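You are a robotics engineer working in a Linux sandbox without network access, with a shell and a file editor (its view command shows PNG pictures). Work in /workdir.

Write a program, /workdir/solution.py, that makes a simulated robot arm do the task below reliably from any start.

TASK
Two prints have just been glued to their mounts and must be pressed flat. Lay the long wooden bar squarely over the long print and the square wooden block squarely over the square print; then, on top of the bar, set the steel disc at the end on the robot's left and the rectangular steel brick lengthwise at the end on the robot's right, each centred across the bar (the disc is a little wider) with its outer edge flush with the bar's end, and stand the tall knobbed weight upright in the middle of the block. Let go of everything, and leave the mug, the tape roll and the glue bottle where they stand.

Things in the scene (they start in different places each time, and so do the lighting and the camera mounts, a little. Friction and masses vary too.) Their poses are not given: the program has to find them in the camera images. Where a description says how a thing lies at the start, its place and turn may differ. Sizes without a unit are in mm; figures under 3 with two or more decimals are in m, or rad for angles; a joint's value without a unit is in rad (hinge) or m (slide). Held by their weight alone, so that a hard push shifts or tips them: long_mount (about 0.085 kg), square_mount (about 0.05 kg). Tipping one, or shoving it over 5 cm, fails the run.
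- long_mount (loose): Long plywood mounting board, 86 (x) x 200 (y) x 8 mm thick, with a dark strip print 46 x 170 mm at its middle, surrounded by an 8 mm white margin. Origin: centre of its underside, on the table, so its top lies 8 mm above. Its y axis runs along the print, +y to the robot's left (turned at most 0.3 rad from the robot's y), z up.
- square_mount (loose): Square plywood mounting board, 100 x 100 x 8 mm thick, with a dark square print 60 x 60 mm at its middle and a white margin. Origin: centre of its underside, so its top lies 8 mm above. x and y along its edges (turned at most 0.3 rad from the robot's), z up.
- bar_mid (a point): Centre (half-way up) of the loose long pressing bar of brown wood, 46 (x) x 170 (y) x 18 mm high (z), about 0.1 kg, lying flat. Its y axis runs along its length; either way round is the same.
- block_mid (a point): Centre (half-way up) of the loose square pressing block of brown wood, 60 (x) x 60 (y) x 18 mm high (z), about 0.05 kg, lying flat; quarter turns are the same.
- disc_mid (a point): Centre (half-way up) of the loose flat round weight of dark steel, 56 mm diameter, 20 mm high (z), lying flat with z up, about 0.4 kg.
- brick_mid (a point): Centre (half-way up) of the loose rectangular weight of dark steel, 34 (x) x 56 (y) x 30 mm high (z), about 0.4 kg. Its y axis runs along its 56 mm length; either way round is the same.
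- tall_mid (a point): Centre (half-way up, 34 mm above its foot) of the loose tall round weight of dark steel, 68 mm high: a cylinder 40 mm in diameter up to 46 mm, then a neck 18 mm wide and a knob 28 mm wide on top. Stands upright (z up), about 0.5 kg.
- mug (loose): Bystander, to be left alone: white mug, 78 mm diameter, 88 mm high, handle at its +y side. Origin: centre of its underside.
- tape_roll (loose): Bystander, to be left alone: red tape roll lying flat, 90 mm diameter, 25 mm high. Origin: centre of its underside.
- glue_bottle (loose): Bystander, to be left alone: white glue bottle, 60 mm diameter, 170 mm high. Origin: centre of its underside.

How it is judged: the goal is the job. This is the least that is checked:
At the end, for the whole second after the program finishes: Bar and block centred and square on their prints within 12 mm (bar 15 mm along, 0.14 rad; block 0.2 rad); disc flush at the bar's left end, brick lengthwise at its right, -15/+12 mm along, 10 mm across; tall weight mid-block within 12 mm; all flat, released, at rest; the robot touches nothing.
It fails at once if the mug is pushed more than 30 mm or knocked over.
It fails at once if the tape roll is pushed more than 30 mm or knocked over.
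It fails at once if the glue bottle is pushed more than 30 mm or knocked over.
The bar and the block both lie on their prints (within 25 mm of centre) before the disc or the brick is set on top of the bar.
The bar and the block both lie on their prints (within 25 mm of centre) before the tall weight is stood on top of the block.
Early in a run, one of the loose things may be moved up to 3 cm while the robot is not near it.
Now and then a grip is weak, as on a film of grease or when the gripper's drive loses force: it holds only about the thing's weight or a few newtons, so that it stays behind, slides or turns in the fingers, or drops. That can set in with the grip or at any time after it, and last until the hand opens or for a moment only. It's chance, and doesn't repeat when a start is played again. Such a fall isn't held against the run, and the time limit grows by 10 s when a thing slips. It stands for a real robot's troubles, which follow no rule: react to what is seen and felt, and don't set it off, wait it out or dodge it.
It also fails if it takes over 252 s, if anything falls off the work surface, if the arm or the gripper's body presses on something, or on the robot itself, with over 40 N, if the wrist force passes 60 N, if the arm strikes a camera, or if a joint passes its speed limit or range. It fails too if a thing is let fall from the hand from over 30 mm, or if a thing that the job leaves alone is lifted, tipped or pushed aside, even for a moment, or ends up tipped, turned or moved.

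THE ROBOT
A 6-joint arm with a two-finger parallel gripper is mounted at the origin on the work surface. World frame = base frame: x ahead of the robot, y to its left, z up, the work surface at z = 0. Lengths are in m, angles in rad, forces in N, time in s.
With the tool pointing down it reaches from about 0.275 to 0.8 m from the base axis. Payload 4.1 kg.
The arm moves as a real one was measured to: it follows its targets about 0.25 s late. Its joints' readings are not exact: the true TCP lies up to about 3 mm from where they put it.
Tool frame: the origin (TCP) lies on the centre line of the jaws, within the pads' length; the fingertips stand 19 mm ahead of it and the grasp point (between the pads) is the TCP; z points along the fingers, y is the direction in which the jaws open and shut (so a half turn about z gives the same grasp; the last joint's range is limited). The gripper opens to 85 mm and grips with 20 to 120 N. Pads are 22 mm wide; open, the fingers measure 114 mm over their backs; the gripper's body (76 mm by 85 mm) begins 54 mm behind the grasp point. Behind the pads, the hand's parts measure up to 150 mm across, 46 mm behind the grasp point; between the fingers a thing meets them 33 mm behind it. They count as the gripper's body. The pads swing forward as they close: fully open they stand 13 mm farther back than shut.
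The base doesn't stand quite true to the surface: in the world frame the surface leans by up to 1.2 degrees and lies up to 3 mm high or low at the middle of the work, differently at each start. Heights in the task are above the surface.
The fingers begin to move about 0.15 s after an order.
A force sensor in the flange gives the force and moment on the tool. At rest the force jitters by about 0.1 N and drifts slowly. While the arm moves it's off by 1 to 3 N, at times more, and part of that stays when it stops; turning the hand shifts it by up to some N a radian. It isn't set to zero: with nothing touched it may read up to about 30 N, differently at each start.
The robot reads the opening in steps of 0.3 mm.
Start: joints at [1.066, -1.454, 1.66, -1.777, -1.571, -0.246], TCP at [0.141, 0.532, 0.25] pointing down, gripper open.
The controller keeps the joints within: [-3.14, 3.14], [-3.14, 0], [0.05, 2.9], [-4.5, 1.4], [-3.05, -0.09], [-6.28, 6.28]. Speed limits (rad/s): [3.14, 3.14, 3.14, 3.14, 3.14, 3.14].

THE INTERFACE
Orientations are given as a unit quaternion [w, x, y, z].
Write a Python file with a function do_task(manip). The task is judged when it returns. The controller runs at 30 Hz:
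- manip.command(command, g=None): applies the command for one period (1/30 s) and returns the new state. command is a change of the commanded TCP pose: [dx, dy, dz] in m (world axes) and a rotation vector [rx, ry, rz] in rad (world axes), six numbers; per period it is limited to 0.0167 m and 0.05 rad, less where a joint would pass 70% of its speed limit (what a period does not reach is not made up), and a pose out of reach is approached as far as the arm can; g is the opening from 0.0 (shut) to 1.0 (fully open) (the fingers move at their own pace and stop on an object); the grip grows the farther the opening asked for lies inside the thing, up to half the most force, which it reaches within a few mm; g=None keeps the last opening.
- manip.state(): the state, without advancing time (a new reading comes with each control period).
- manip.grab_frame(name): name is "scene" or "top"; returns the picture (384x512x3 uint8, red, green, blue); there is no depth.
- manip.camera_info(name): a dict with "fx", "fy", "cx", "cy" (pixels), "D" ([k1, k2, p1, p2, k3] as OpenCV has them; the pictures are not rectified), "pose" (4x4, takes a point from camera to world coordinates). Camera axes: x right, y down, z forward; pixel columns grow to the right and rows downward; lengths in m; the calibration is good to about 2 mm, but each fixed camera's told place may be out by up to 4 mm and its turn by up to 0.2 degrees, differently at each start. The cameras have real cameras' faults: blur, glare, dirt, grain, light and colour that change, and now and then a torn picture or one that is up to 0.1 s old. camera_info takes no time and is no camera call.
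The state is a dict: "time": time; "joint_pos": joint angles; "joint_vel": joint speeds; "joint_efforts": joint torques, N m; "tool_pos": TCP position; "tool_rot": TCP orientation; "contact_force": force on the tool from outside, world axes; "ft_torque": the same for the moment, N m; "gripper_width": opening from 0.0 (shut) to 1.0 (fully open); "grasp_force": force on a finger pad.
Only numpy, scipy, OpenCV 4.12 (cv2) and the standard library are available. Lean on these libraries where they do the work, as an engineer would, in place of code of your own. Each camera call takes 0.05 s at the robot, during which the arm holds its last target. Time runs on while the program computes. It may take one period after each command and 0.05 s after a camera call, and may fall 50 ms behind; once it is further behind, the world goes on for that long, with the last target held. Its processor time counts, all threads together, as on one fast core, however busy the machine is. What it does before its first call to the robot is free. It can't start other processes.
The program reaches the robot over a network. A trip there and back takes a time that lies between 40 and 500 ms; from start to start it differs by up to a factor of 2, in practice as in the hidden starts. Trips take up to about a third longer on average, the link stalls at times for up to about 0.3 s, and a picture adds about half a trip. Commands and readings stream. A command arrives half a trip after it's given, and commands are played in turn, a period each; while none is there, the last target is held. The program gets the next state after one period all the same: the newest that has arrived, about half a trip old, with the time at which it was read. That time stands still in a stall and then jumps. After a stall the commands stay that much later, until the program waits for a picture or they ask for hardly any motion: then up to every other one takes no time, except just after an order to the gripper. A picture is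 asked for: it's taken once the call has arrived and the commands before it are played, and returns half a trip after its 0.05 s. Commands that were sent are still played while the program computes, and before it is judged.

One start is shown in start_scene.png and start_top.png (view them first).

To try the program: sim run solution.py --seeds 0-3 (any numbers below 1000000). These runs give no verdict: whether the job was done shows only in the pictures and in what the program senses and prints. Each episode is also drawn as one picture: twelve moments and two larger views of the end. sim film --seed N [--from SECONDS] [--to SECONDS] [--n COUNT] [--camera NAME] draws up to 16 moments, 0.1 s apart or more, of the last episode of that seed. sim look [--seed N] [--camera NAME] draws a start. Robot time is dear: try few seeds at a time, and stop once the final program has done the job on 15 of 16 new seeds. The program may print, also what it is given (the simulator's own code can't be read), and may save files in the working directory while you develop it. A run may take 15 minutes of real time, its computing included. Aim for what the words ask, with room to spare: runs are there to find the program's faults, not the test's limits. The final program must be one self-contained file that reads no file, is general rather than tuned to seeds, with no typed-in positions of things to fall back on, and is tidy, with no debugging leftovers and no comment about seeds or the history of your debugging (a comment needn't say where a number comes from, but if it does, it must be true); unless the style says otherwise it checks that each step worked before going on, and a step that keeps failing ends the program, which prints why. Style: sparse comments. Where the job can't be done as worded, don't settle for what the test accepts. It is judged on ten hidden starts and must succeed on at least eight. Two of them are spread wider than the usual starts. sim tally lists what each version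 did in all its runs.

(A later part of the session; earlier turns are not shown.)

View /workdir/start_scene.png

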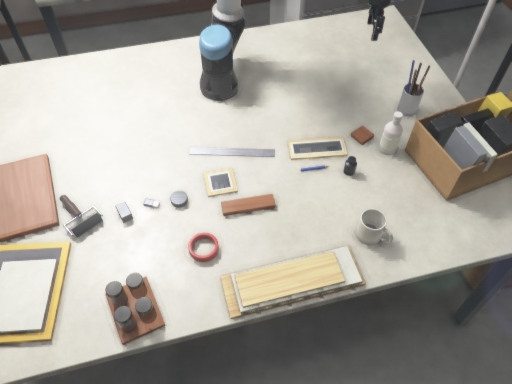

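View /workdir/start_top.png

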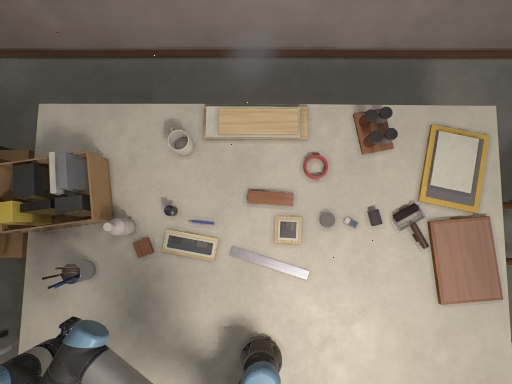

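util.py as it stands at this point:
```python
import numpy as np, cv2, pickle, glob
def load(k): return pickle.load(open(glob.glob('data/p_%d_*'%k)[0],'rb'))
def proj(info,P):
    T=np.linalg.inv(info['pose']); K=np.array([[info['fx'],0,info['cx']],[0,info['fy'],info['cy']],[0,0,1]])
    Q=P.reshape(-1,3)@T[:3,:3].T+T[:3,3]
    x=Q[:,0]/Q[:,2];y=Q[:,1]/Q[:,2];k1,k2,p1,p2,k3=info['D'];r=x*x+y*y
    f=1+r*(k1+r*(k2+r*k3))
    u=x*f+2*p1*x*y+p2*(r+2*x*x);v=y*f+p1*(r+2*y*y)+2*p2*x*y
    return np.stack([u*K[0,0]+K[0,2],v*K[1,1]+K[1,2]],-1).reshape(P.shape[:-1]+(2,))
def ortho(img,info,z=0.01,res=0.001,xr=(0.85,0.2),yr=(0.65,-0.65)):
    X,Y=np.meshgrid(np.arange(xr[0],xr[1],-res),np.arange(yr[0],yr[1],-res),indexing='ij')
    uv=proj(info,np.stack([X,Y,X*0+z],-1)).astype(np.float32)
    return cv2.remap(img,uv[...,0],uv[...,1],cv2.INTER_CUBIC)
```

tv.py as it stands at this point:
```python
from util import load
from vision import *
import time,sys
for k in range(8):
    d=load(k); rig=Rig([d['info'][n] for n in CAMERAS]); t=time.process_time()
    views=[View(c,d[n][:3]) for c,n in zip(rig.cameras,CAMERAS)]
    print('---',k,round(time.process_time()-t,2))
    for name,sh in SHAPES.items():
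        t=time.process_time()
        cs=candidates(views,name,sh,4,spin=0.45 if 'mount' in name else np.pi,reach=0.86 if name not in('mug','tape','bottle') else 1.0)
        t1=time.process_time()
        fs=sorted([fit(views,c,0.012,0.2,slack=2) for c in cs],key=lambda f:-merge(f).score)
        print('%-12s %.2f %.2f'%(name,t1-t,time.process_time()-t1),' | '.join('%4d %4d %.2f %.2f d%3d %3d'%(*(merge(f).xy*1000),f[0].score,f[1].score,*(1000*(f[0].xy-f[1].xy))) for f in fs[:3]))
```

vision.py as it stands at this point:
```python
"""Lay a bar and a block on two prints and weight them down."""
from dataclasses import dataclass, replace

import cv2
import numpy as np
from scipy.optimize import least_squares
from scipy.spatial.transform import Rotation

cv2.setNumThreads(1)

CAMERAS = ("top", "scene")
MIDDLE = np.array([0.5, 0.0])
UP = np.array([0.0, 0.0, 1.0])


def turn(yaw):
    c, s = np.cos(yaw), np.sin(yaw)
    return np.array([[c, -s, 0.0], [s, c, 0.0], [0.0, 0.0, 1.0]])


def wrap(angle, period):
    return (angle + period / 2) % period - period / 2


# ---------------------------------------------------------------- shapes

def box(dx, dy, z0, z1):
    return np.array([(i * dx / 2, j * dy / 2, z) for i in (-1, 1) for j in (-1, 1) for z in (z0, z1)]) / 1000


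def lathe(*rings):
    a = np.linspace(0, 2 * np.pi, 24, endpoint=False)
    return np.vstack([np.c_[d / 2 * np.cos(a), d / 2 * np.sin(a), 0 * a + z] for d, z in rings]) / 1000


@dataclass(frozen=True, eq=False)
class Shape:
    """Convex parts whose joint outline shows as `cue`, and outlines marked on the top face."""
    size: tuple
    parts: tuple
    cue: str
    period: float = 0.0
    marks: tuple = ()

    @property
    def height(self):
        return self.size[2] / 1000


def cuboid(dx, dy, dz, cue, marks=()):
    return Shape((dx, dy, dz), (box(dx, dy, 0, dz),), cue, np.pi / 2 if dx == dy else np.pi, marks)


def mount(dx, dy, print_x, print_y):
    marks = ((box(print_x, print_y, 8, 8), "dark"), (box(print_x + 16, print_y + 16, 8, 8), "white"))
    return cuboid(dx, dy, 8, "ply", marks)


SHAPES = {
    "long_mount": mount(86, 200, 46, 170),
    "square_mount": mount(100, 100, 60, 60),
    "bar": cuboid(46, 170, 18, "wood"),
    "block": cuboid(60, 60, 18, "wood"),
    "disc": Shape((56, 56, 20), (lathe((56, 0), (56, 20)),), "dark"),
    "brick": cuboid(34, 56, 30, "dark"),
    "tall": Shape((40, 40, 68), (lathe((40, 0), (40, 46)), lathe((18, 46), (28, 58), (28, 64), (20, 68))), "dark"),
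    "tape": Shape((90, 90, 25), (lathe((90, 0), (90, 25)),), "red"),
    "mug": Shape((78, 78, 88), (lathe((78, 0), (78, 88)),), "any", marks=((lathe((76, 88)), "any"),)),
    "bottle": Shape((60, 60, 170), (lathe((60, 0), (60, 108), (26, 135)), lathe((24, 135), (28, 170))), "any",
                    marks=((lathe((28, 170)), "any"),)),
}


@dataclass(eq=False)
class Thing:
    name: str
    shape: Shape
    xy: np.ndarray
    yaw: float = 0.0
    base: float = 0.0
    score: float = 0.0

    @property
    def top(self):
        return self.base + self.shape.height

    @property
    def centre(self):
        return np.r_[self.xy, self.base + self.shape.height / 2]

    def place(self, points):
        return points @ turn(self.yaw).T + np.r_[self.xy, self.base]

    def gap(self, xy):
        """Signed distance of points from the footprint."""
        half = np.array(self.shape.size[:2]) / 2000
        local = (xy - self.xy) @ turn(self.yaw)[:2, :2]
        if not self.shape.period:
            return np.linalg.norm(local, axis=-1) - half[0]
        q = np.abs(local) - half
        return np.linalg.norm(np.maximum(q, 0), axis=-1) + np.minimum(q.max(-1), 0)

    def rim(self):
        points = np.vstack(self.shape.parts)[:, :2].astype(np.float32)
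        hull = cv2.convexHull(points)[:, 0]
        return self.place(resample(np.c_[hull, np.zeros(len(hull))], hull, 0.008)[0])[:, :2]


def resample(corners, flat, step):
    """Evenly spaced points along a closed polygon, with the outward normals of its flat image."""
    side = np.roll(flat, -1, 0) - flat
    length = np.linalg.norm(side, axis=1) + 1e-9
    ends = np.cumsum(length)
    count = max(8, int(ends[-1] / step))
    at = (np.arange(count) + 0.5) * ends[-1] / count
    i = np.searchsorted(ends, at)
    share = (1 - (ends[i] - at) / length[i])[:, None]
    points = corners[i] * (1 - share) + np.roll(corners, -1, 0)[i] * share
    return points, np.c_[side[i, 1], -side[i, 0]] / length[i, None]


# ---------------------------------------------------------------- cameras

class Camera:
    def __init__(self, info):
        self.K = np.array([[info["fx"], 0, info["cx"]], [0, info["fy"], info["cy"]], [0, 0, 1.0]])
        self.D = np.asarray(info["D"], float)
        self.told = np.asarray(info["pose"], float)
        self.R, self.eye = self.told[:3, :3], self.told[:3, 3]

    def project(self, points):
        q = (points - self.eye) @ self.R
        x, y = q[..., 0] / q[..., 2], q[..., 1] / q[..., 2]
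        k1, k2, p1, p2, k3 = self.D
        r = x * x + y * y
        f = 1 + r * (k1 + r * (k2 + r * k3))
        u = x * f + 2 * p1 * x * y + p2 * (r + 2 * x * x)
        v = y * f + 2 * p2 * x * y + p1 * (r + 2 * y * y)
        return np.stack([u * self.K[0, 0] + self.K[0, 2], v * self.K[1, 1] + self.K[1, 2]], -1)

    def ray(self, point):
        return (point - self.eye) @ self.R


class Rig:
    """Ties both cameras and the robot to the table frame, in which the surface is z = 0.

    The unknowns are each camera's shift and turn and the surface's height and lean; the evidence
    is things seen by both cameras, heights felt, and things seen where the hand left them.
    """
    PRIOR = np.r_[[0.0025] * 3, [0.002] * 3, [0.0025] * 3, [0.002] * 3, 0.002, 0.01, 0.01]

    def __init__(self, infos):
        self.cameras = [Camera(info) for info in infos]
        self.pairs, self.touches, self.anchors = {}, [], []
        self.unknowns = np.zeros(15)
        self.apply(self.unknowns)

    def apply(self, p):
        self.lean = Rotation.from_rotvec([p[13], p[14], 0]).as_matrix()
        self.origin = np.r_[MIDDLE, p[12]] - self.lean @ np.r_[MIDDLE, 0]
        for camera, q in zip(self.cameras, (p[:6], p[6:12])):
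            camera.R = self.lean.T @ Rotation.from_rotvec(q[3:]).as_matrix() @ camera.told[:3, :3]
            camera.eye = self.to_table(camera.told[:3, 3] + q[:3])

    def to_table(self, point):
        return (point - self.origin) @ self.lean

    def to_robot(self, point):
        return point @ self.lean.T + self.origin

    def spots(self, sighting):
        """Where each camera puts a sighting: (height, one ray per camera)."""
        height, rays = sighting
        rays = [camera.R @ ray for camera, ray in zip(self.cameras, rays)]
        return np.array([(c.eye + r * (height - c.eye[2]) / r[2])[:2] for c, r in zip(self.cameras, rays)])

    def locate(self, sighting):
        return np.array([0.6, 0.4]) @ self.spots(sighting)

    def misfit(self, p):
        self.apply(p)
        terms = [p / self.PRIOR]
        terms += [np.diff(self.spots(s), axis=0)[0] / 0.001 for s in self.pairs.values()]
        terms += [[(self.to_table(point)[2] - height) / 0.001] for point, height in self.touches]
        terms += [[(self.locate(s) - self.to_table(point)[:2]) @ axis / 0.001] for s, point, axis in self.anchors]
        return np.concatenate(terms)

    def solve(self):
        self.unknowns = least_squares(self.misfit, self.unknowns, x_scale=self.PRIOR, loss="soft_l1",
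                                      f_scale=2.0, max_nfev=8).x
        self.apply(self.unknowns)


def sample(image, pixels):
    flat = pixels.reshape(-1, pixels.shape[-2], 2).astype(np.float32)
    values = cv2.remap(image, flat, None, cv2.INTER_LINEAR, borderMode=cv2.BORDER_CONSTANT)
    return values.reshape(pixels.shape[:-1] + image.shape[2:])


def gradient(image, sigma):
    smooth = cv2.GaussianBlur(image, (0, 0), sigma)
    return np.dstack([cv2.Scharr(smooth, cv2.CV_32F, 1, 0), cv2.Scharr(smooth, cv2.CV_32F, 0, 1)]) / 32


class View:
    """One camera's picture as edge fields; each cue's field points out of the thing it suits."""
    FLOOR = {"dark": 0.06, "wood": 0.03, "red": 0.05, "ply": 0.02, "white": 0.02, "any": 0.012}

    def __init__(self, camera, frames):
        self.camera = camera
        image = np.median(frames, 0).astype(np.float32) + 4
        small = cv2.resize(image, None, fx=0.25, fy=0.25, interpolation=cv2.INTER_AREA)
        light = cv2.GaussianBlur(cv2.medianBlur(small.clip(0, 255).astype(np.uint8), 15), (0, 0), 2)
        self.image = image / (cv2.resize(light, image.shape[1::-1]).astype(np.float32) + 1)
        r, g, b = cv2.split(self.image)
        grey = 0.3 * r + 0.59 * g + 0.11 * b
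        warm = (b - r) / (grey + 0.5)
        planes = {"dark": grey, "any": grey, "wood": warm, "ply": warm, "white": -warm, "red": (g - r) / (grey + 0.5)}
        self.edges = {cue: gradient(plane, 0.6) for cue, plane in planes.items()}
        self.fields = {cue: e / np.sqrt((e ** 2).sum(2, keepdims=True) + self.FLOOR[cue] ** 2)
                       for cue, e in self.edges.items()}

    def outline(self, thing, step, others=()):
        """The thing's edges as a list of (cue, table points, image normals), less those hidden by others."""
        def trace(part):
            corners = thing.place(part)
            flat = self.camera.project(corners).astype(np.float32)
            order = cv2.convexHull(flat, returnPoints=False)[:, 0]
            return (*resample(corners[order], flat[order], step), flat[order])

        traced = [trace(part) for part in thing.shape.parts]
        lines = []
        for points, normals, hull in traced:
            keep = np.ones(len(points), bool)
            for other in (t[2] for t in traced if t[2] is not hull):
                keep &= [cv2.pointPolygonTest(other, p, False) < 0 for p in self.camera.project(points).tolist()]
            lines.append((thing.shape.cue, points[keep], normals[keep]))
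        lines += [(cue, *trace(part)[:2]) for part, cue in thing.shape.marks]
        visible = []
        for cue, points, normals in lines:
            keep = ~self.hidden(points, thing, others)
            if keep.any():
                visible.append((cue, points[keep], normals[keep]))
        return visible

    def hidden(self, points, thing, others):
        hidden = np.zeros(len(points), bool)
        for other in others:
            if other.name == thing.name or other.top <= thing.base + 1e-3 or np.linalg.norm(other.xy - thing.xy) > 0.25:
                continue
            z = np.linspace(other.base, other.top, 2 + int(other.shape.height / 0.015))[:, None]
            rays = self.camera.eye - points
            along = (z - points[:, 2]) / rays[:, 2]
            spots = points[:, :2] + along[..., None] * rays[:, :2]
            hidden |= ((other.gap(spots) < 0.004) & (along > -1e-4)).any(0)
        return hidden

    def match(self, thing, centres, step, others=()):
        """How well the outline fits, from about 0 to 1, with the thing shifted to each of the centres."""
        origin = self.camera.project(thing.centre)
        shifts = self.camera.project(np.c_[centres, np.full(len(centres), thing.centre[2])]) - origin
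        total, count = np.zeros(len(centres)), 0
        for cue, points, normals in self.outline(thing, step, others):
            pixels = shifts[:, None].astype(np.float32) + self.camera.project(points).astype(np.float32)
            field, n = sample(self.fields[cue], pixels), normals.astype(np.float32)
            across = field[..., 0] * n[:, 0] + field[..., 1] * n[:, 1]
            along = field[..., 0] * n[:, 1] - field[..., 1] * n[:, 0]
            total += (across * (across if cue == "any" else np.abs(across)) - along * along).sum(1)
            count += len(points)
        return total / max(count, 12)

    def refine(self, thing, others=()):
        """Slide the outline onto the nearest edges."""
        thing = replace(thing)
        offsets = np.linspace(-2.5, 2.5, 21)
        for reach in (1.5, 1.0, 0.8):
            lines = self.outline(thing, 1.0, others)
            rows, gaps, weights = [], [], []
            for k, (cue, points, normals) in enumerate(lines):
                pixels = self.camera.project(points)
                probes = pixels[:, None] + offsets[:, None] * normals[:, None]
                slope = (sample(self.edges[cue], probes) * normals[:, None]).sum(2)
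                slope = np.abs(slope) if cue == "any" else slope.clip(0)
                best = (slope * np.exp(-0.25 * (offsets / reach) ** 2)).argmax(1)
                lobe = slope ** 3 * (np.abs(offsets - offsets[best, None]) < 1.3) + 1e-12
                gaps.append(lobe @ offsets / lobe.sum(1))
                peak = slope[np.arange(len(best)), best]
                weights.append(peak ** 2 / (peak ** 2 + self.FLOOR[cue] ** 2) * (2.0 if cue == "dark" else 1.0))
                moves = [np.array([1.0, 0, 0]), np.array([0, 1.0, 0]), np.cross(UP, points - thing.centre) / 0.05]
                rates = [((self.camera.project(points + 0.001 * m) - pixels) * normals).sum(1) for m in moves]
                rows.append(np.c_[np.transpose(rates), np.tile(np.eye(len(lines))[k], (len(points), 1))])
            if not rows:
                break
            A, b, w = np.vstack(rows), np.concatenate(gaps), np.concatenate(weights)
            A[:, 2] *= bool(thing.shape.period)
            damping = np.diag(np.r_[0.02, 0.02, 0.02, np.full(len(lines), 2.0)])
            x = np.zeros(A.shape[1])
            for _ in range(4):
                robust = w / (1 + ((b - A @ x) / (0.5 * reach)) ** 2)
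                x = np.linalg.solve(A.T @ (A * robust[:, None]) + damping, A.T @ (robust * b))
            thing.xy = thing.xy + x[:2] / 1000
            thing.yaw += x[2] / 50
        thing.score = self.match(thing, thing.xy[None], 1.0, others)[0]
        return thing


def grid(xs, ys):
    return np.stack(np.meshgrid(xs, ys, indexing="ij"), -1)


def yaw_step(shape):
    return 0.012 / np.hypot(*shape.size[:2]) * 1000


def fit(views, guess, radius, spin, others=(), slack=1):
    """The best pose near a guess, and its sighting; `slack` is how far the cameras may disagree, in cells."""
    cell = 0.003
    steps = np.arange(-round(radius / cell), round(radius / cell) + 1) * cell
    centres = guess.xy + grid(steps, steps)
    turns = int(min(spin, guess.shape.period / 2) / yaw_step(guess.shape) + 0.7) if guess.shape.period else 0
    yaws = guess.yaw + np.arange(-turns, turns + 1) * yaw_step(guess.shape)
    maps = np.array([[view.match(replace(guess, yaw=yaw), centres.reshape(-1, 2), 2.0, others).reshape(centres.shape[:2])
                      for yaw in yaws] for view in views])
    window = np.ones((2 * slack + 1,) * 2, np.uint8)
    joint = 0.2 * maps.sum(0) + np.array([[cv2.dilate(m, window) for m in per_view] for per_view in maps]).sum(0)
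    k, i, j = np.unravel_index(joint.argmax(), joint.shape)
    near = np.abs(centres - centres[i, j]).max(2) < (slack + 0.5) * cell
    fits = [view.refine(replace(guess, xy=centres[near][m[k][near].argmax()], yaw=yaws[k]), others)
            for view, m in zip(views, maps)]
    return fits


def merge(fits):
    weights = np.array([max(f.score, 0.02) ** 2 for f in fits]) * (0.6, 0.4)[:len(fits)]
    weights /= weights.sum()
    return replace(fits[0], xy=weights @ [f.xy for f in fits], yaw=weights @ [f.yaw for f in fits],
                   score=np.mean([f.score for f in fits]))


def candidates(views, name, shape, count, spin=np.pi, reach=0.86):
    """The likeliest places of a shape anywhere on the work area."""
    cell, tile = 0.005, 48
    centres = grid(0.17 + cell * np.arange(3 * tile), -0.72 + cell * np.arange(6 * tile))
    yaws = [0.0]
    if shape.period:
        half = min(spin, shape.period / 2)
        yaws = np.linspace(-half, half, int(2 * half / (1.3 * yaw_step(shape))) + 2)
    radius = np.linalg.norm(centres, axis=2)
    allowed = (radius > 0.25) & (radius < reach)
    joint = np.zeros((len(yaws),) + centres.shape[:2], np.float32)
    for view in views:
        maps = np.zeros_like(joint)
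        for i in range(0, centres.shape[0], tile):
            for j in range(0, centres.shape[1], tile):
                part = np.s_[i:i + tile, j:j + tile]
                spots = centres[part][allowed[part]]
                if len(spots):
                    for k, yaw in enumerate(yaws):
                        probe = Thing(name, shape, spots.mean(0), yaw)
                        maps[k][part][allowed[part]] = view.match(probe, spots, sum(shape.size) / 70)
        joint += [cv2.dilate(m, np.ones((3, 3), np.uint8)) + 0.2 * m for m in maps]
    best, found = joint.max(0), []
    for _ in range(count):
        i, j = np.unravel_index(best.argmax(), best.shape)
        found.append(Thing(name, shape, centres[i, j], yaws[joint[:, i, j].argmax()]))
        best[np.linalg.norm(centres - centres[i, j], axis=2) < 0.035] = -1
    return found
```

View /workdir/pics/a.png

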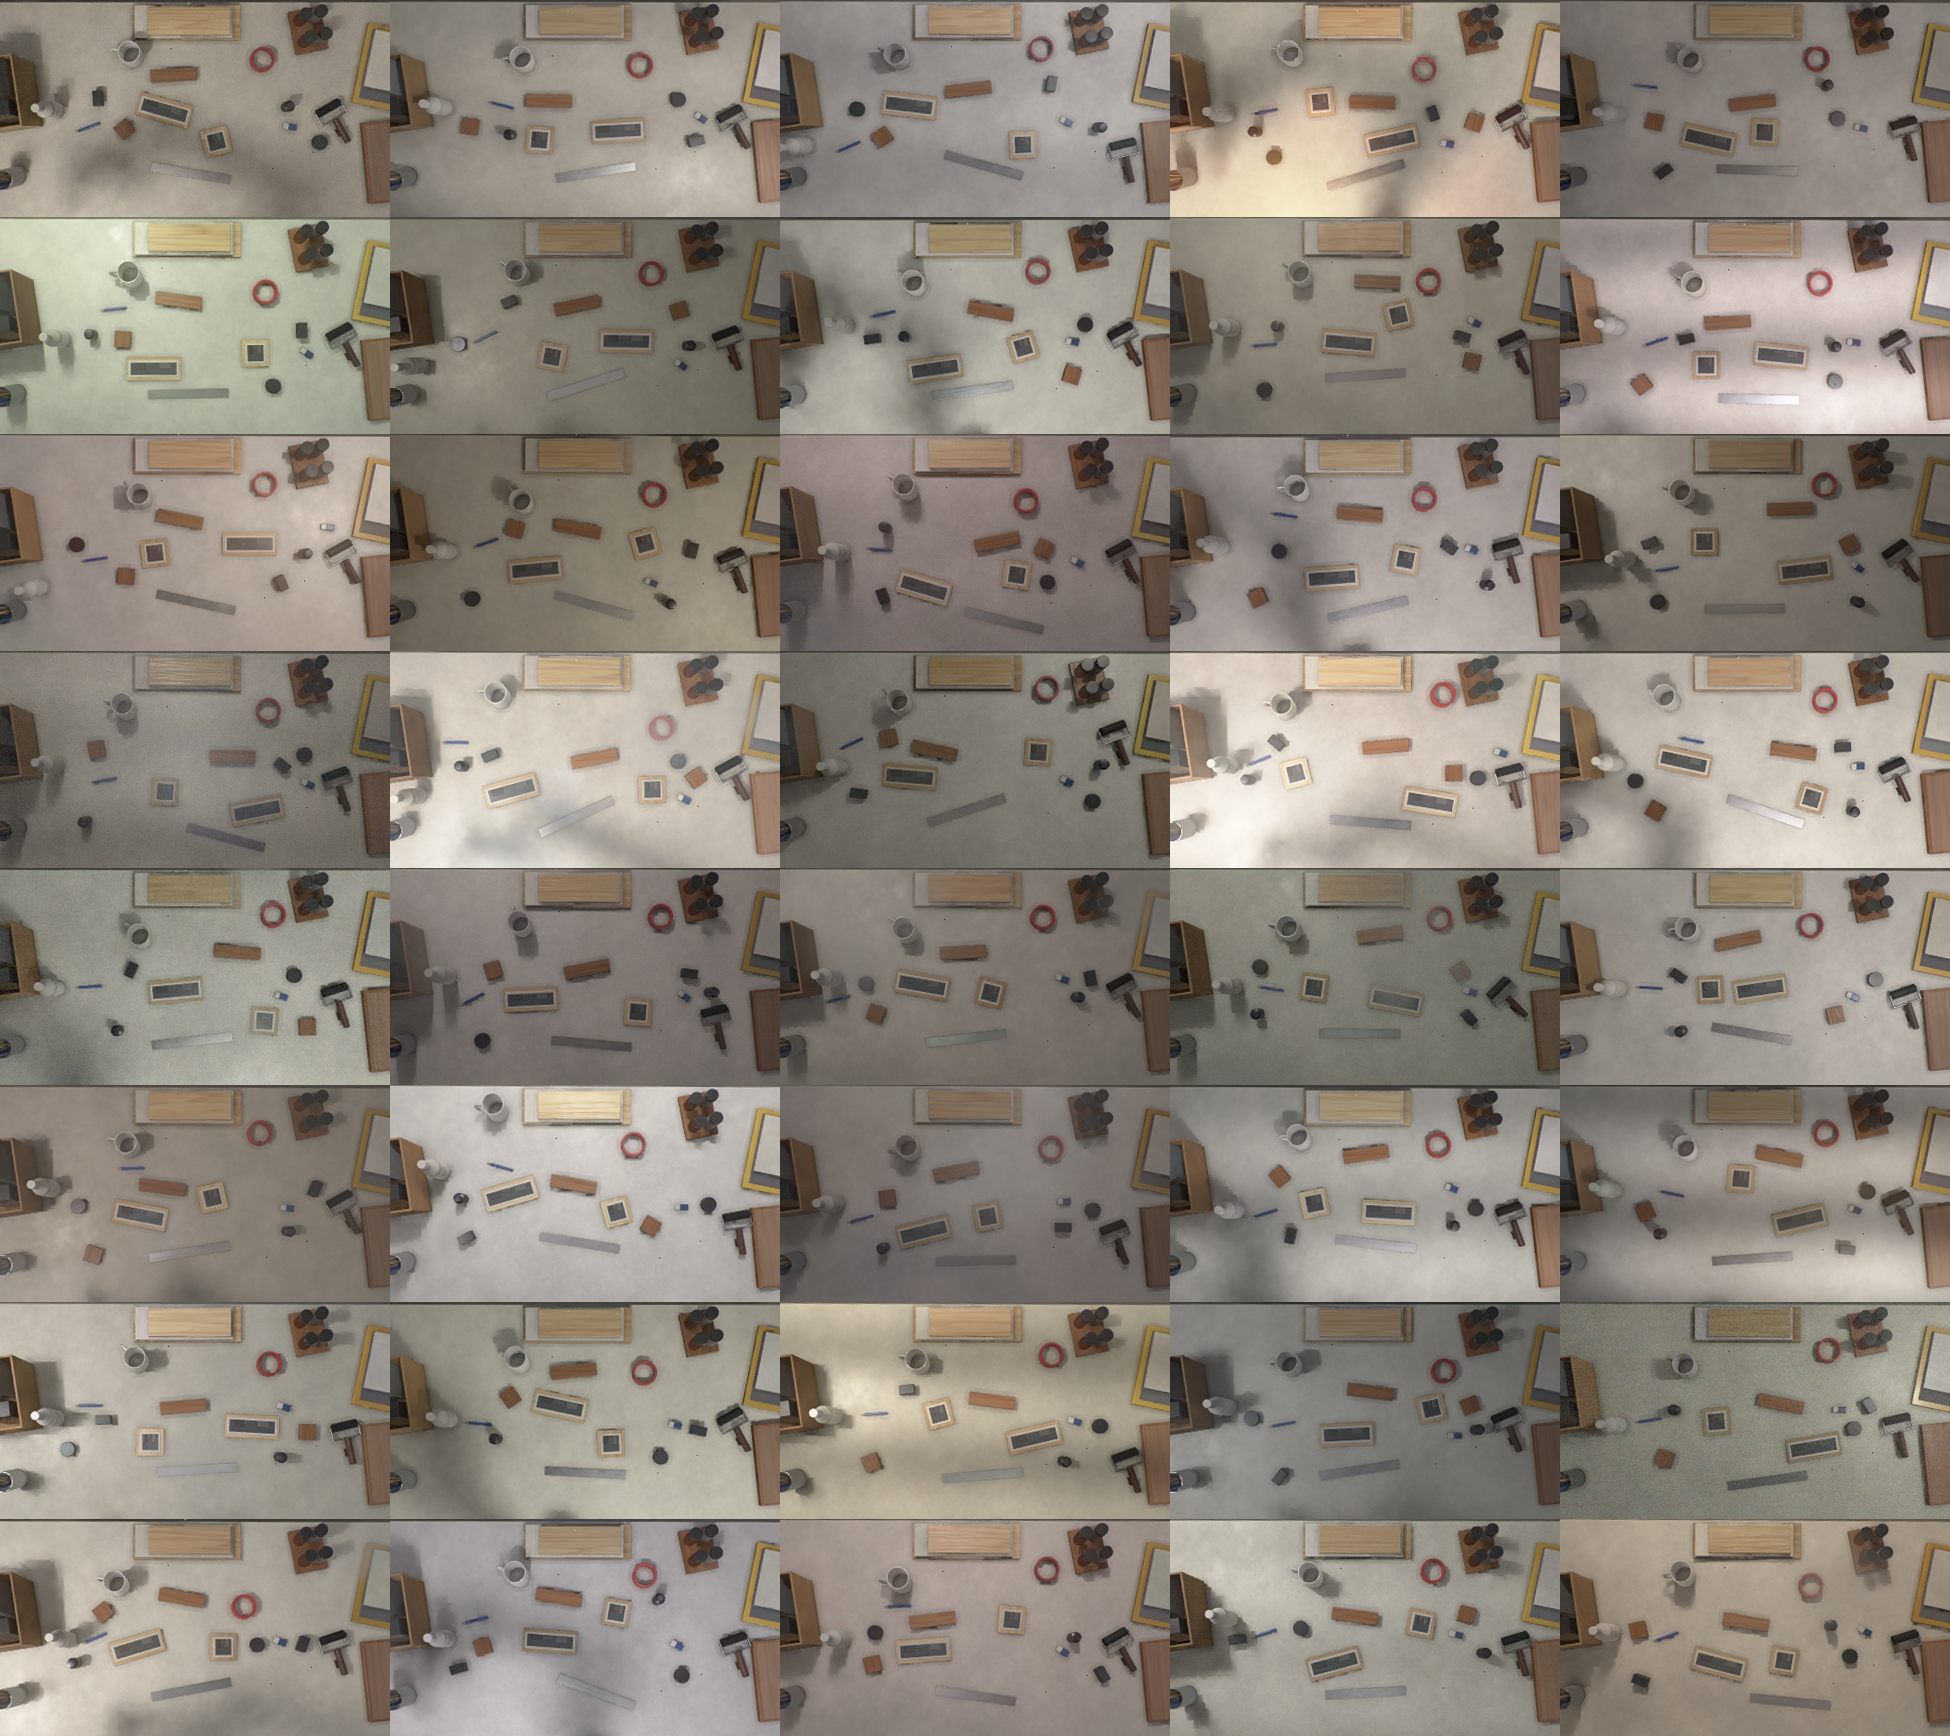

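```bash
cd /workdir; python3 - <<'E'
s=open('vision.py').read()
s=s[:s.index('def candidates')]
s=s.replace('''        planes = {"dark"''','''        self.cues = {"dark": 1 - grey, "wood": -warm, "red": (r - g) / (grey + 0.5)}
        planes = {"dark"''')
s+='''def candidates(views, name, shape, count, known=(), base=0.0):
    """The likeliest places of a shape anywhere on the work area, clear of the known things."""
    cell, tile = 0.005, 48
    centres = grid(0.17 + cell * np.arange(3 * tile), -0.72 + cell * np.arange(6 * tile))
    yaws = [0.0]
    if shape.period:
        half = 0.4 if shape.cue == "ply" else shape.period / 2
        yaws = np.linspace(-half, half, int(2 * half / (1.5 * yaw_step(shape))) + 2)
    radius = np.linalg.norm(centres, axis=2)
    allowed = (radius > 0.25) & (radius < (1.05 if name in BYSTANDERS else 0.85))
    for other in known:
        allowed &= other.gap(centres) > min(shape.size[:2]) / 4000
    tint = {"ply": "dark", "dark": "dark", "wood": "wood"}.get(shape.cue)
    if tint:
        tops = np.dstack([centres, np.full(radius.shape, base + shape.height)])
        strength = sum(sample(cv2.blur(view.tints[tint], (5, 5)), view.camera.project(tops)) for view in views)
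        allowed &= strength >= np.quantile(strength[allowed], 0.92)
    joint = np.zeros((len(yaws),) + radius.shape, np.float32)
    for view in views:
        maps = np.zeros_like(joint)
        for i in range(0, radius.shape[0], tile):
            for j in range(0, radius.shape[1], tile):
                part = np.s_[i:i + tile, j:j + tile]
                spots = centres[part][allowed[part]]
                if len(spots) > 3:
                    for k, yaw in enumerate(yaws):
                        probe = Thing(name, shape, spots.mean(0), yaw, base)
                        maps[k][part][allowed[part]] = view.match(probe, spots, sum(shape.size) / 55)
        joint += [cv2.dilate(m, np.ones((3, 3), np.uint8)) + 0.2 * m for m in maps]
    best, found = joint.max(0), []
    for _ in range(count):
        i, j = np.unravel_index(best.argmax(), best.shape)
        found.append(Thing(name, shape, centres[i, j], yaws[joint[:, i, j].argmax()], base))
        best[np.linalg.norm(centres - centres[i, j], axis=2) < 0.035] = -1
    return found


def sighting(views, fits):
    return fits[0].centre[2], [view.camera.ray(f.centre) for view, f in zip(views, fits)]


def overlap(a, b):
    return min(a.gap(b.xy), b.gap(a.xy)) < 0.008


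def survey(rig, views):
    """Find everything from scratch, tuning the rig on the way."""
    things = {}

    def options(name, count, slack):
        guesses = candidates(views, name, SHAPES[name], count, things.values())
        fits = [fit(views, guess, 0.012, 0.15, things.values(), slack) for guess in guesses]
        return sorted(fits, key=lambda f: -merge(f).score)

    def accept(fits):
        things[fits[0].name] = merge(fits)
        if fits[0].shape.cue != "any" and min(f.score for f in fits) > 0.4:
            rig.pairs[fits[0].name] = sighting(views, fits)

    for name in ("long_mount", "square_mount", "bar", "block", "tape"):
        accept(options(name, 2, 3)[0])
    rig.solve()
    choices = product(*[[(merge(f), f) for f in options(name, 4, 1)] for name in WEIGHTS])
    for _, fits in max(choices, key=lambda c: sum(t.score for t, _ in c)
                       - sum(overlap(a[0], b[0]) for a, b in combinations(c, 2))):
        accept(fits)
    rig.solve()
    for name in ("bottle", "mug"):
        accept(options(name, 3, 1)[0])
    return things
'''
s=s.replace('self.cues','self.tints').replace(', "red": (r - g) / (grey + 0.5)}\n        planes','}\n        planes')
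s=s.replace('replace\n\nimport','replace\nfrom itertools import combinations, product\n\nimport').replace('MIDDLE = ','WEIGHTS = ("disc", "brick", "tall")\nBYSTANDERS = ("mug", "tape", "bottle")\nMIDDLE = ',1)
open('vision.py','w').write(s)
E
cat > tv.py <<'E'
from util import load,ortho
from vision import *
import time,sys,multiprocessing as mp
def run(k):
    d=load(k); rig=Rig([d['info'][n] for n in CAMERAS]); t=time.process_time()
    views=[View(c,d[n][:3]) for c,n in zip(rig.cameras,CAMERAS)]
    T=survey(rig,views); t=time.process_time()-t
    im=cv2.resize(d['top'][0],None,fx=2,fy=2,interpolation=cv2.INTER_CUBIC)
    for th,c in zip([T[n] for n in SHAPES],[(0,255,0)]*4+[(255,0,0),(0,255,255),(255,255,0),(0,0,255),(0,0,255),(255,0,255)]):
        for _,p,_ in views[0].outline(th,1.5):
            for u in views[0].camera.project(p): cv2.circle(im,tuple(np.round(u*2+.5).astype(int)),0,c,-1)
    res=' '.join('%s %4.1f %4.1f'%(n[:4],*np.diff(rig.spots(s),axis=0)[0]*1000) for n,s in rig.pairs.items())
    print(k,'%.1fs'%t,' '.join('%.2f'%T[n].score for n in SHAPES),(res+' plane %s'%np.round(rig.unknowns[12:]*[1000,57,57],2)) if k<100 else '',flush=True)
    return im[230:590,180:900]
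if __name__=='__main__':
    I=mp.Pool(4).map(run,list(range(8))+list(range(100,140)))
    for j in range(3): cv2.imwrite('pics/t%d.png'%j,np.vstack([np.hstack([cv2.resize(x,None,fx=.7,fy=.7,interpolation=cv2.INTER_AREA) for x in I[i:i+4]]) for i in range(16*j,16*j+16,4)])[...,::-1])
E
OMP_NUM_THREADS=1 python3 tv.py | sort -n
```

```text
0 5.0s 0.75 0.74 0.82 0.77 0.81 0.50 0.86 0.76 0.55 0.65 long -0.7  0.1 squa -0.5  0.1 bar -0.2 -0.4 bloc  0.6 -0.1 tape -0.6  0.2 disc -0.0  0.3 bric  0.5 -0.5 tall  0.8  0.3 plane [ 0.54  0.73 -0.32]
1 4.8s 0.79 0.75 0.76 0.72 0.87 0.79 0.72 0.81 0.59 0.78 long -0.4 -0.1 squa -0.4  0.1 bar  0.7 -0.2 bloc -0.2 -0.1 tape -1.3  0.7 disc  0.3 -0.1 bric  0.9 -0.3 tall  0.4  0.0 plane [-0.22  0.24 -1.14]
2 4.8s 0.75 0.75 0.75 0.68 0.66 0.74 0.83 0.77 0.61 0.63 long -0.5  0.2 squa -0.0 -0.1 bar -0.1 -0.2 bloc  0.7 -0.5 tape -0.0 -0.0 disc -0.6  0.7 bric  1.4 -0.4 tall -0.4  0.1 plane [-0.56  0.15  0.49]
3 5.0s 0.74 0.76 0.60 0.60 0.65 0.73 0.85 0.80 0.57 0.72 long -0.6  0.1 squa -0.3 -0.2 bar  0.5 -0.2 bloc -0.2 -0.3 tape -0.6  0.1 disc  0.2  0.6 bric  0.2 -0.1 tall  0.5 -0.1 plane [ 0.83  0.64 -0.28]
4 4.3s 0.77 0.76 0.75 0.71 0.77 0.75 0.63 0.78 0.56 0.64 long  0.3 -0.3 squa -0.2 -0.3 bar  0.7 -0.2 bloc -0.3 -0.3 tape -0.1  0.6 disc -0.0 -0.3 bric  0.1 -0.3 tall -0.4  1.1 plane [-0.2   1.03 -0.24]
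5 4.3s 0.74 0.69 0.72 0.71 0.68 0.74 0.86 0.73 0.64 0.51 long -0.1  0.2 squa  0.1 -0.0 bar -0.1 -0.1 bloc  0.2 -0.4 tape  0.5  0.9 disc -0.8 -0.4 bric  0.4  0.1 tall -0.2  0.0 plane [0.17 0.04 0.43]
6 4.6s 0.74 0.69 0.75 0.73 0.82 0.80 0.85 0.74 0.60 0.67 long -0.5 -0.2 squa -0.6 -0.1 bar -0.6 -0.3 bloc -0.1  1.0 tape -0.3  0.2 disc  0.4 -0.3 bric  1.2 -0.7 tall  0.8  0.4 plane [-0.19  0.17  0.39]
7 4.7s 0.77 0.78 0.70 0.71 0.88 0.75 0.78 0.81 0.60 0.67 long -0.4  0.2 squa -0.5  0.3 bar  0.1 -1.6 bloc  0.3  0.1 tape -0.9  0.0 disc  0.8  0.0 bric  0.8  0.5 tall -0.1  0.1 plane [ 0.03  0.62 -0.66]
100 4.6s 0.77 0.77 0.71 0.54 0.86 0.58 0.79 0.75 0.66 0.67 
101 4.8s 0.74 0.75 0.79 0.72 0.78 0.60 0.86 0.76 0.64 0.65 
102 4.8s 0.80 0.77 0.82 0.80 0.89 0.64 0.82 0.65 0.67 0.53 
103 5.1s 0.79 0.78 0.74 0.72 0.73 0.74 0.80 0.76 0.67 0.64 
104 4.9s 0.77 0.78 0.80 0.76 0.81 0.76 0.82 0.72 0.65 0.55 
105 5.0s 0.78 0.76 0.76 0.73 0.89 0.70 0.79 0.82 0.56 0.48 
106 4.5s 0.77 0.76 0.80 0.75 0.57 0.64 0.87 0.77 0.55 0.56 
107 4.5s 0.75 0.71 0.78 0.73 0.85 0.79 0.85 0.69 0.64 0.66 
108 4.1s 0.76 0.79 0.72 0.68 0.85 0.75 0.77 0.79 0.54 0.57 
109 4.6s 0.75 0.79 0.77 0.73 0.77 0.75 0.76 0.70 0.65 0.58 
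110 5.4s 0.76 0.80 0.78 0.74 0.87 0.69 0.78 0.71 0.64 0.60 
111 4.8s 0.79 0.78 0.80 0.59 0.87 0.70 0.73 0.77 0.59 0.55 
112 4.7s 0.74 0.77 0.80 0.77 0.88 0.74 0.81 0.81 0.53 0.68 
113 4.9s 0.74 0.65 0.77 0.72 0.85 0.60 0.74 0.73 0.58 0.65 
114 4.6s 0.75 0.75 0.77 0.73 0.82 0.67 0.87 0.75 0.61 0.71 
115 4.7s 0.68 0.67 0.62 0.63 0.85 0.76 0.76 0.69 0.53 0.59 
116 4.8s 0.69 0.75 0.77 0.72 0.79 0.69 0.81 0.64 0.64 0.51 
117 5.0s 0.79 0.79 0.79 0.74 0.85 0.79 0.79 0.72 0.64 0.47 
118 4.5s 0.76 0.56 0.79 0.74 0.86 0.58 0.72 0.80 0.57 0.58 
119 5.0s 0.79 0.71 0.71 0.70 0.87 0.57 0.77 0.74 0.66 0.71 
120 5.7s 0.74 0.68 0.70 0.62 0.61 0.67 0.82 0.72 0.58 0.65 
121 4.8s 0.78 0.77 0.79 0.73 0.87 0.76 0.70 0.81 0.56 0.61 
122 4.7s 0.76 0.79 0.68 0.65 0.72 0.73 0.87 0.80 0.57 0.71 
123 4.7s 0.65 0.72 0.59 0.44 0.78 0.77 0.77 0.71 0.55 0.39 
124 4.6s 0.76 0.78 0.77 0.68 0.80 0.76 0.85 0.75 0.60 0.56 
125 4.6s 0.77 0.78 0.72 0.58 0.71 0.76 0.84 0.74 0.57 0.73 
126 4.9s 0.75 0.77 0.78 0.77 0.84 0.72 0.84 0.76 0.60 0.68 
127 4.5s 0.76 0.75 0.65 0.66 0.83 0.75 0.84 0.69 0.61 0.59 
128 4.0s 0.70 0.74 0.76 0.75 0.58 0.75 0.74 0.67 0.63 0.67 
129 4.2s 0.75 0.77 0.79 0.76 0.53 0.62 0.83 0.71 0.62 0.62 
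130 4.5s 0.76 0.71 0.72 0.71 0.72 0.66 0.86 0.76 0.56 0.73 
131 3.8s 0.76 0.76 0.80 0.76 0.69 0.68 0.86 0.70 0.59 0.72 
132 4.7s 0.76 0.77 0.75 0.66 0.88 0.58 0.87 0.77 0.58 0.73 
133 5.0s 0.77 0.78 0.80 0.75 0.71 0.66 0.87 0.78 0.52 0.74 
134 4.1s 0.76 0.76 0.79 0.73 0.79 0.66 0.86 0.75 0.64 0.51 
135 4.8s 0.74 0.77 0.75 0.60 0.87 0.77 0.69 0.81 0.56 0.62 
136 4.7s 0.73 0.75 0.80 0.68 0.80 0.76 0.78 0.77 0.60 0.67 
137 4.3s 0.73 0.76 0.75 0.73 0.86 0.80 0.84 0.74 0.56 0.57 
138 4.5s 0.70 0.78 0.74 0.79 0.70 0.61 0.89 0.80 0.58 0.73 
139 4.9s 0.73 0.76 0.78 0.77 0.87 0.78 0.83 0.56 0.63 0.72
```

View /workdir/pics/t0.png

View /workdir/pics/t1.png

View /workdir/pics/t2.png

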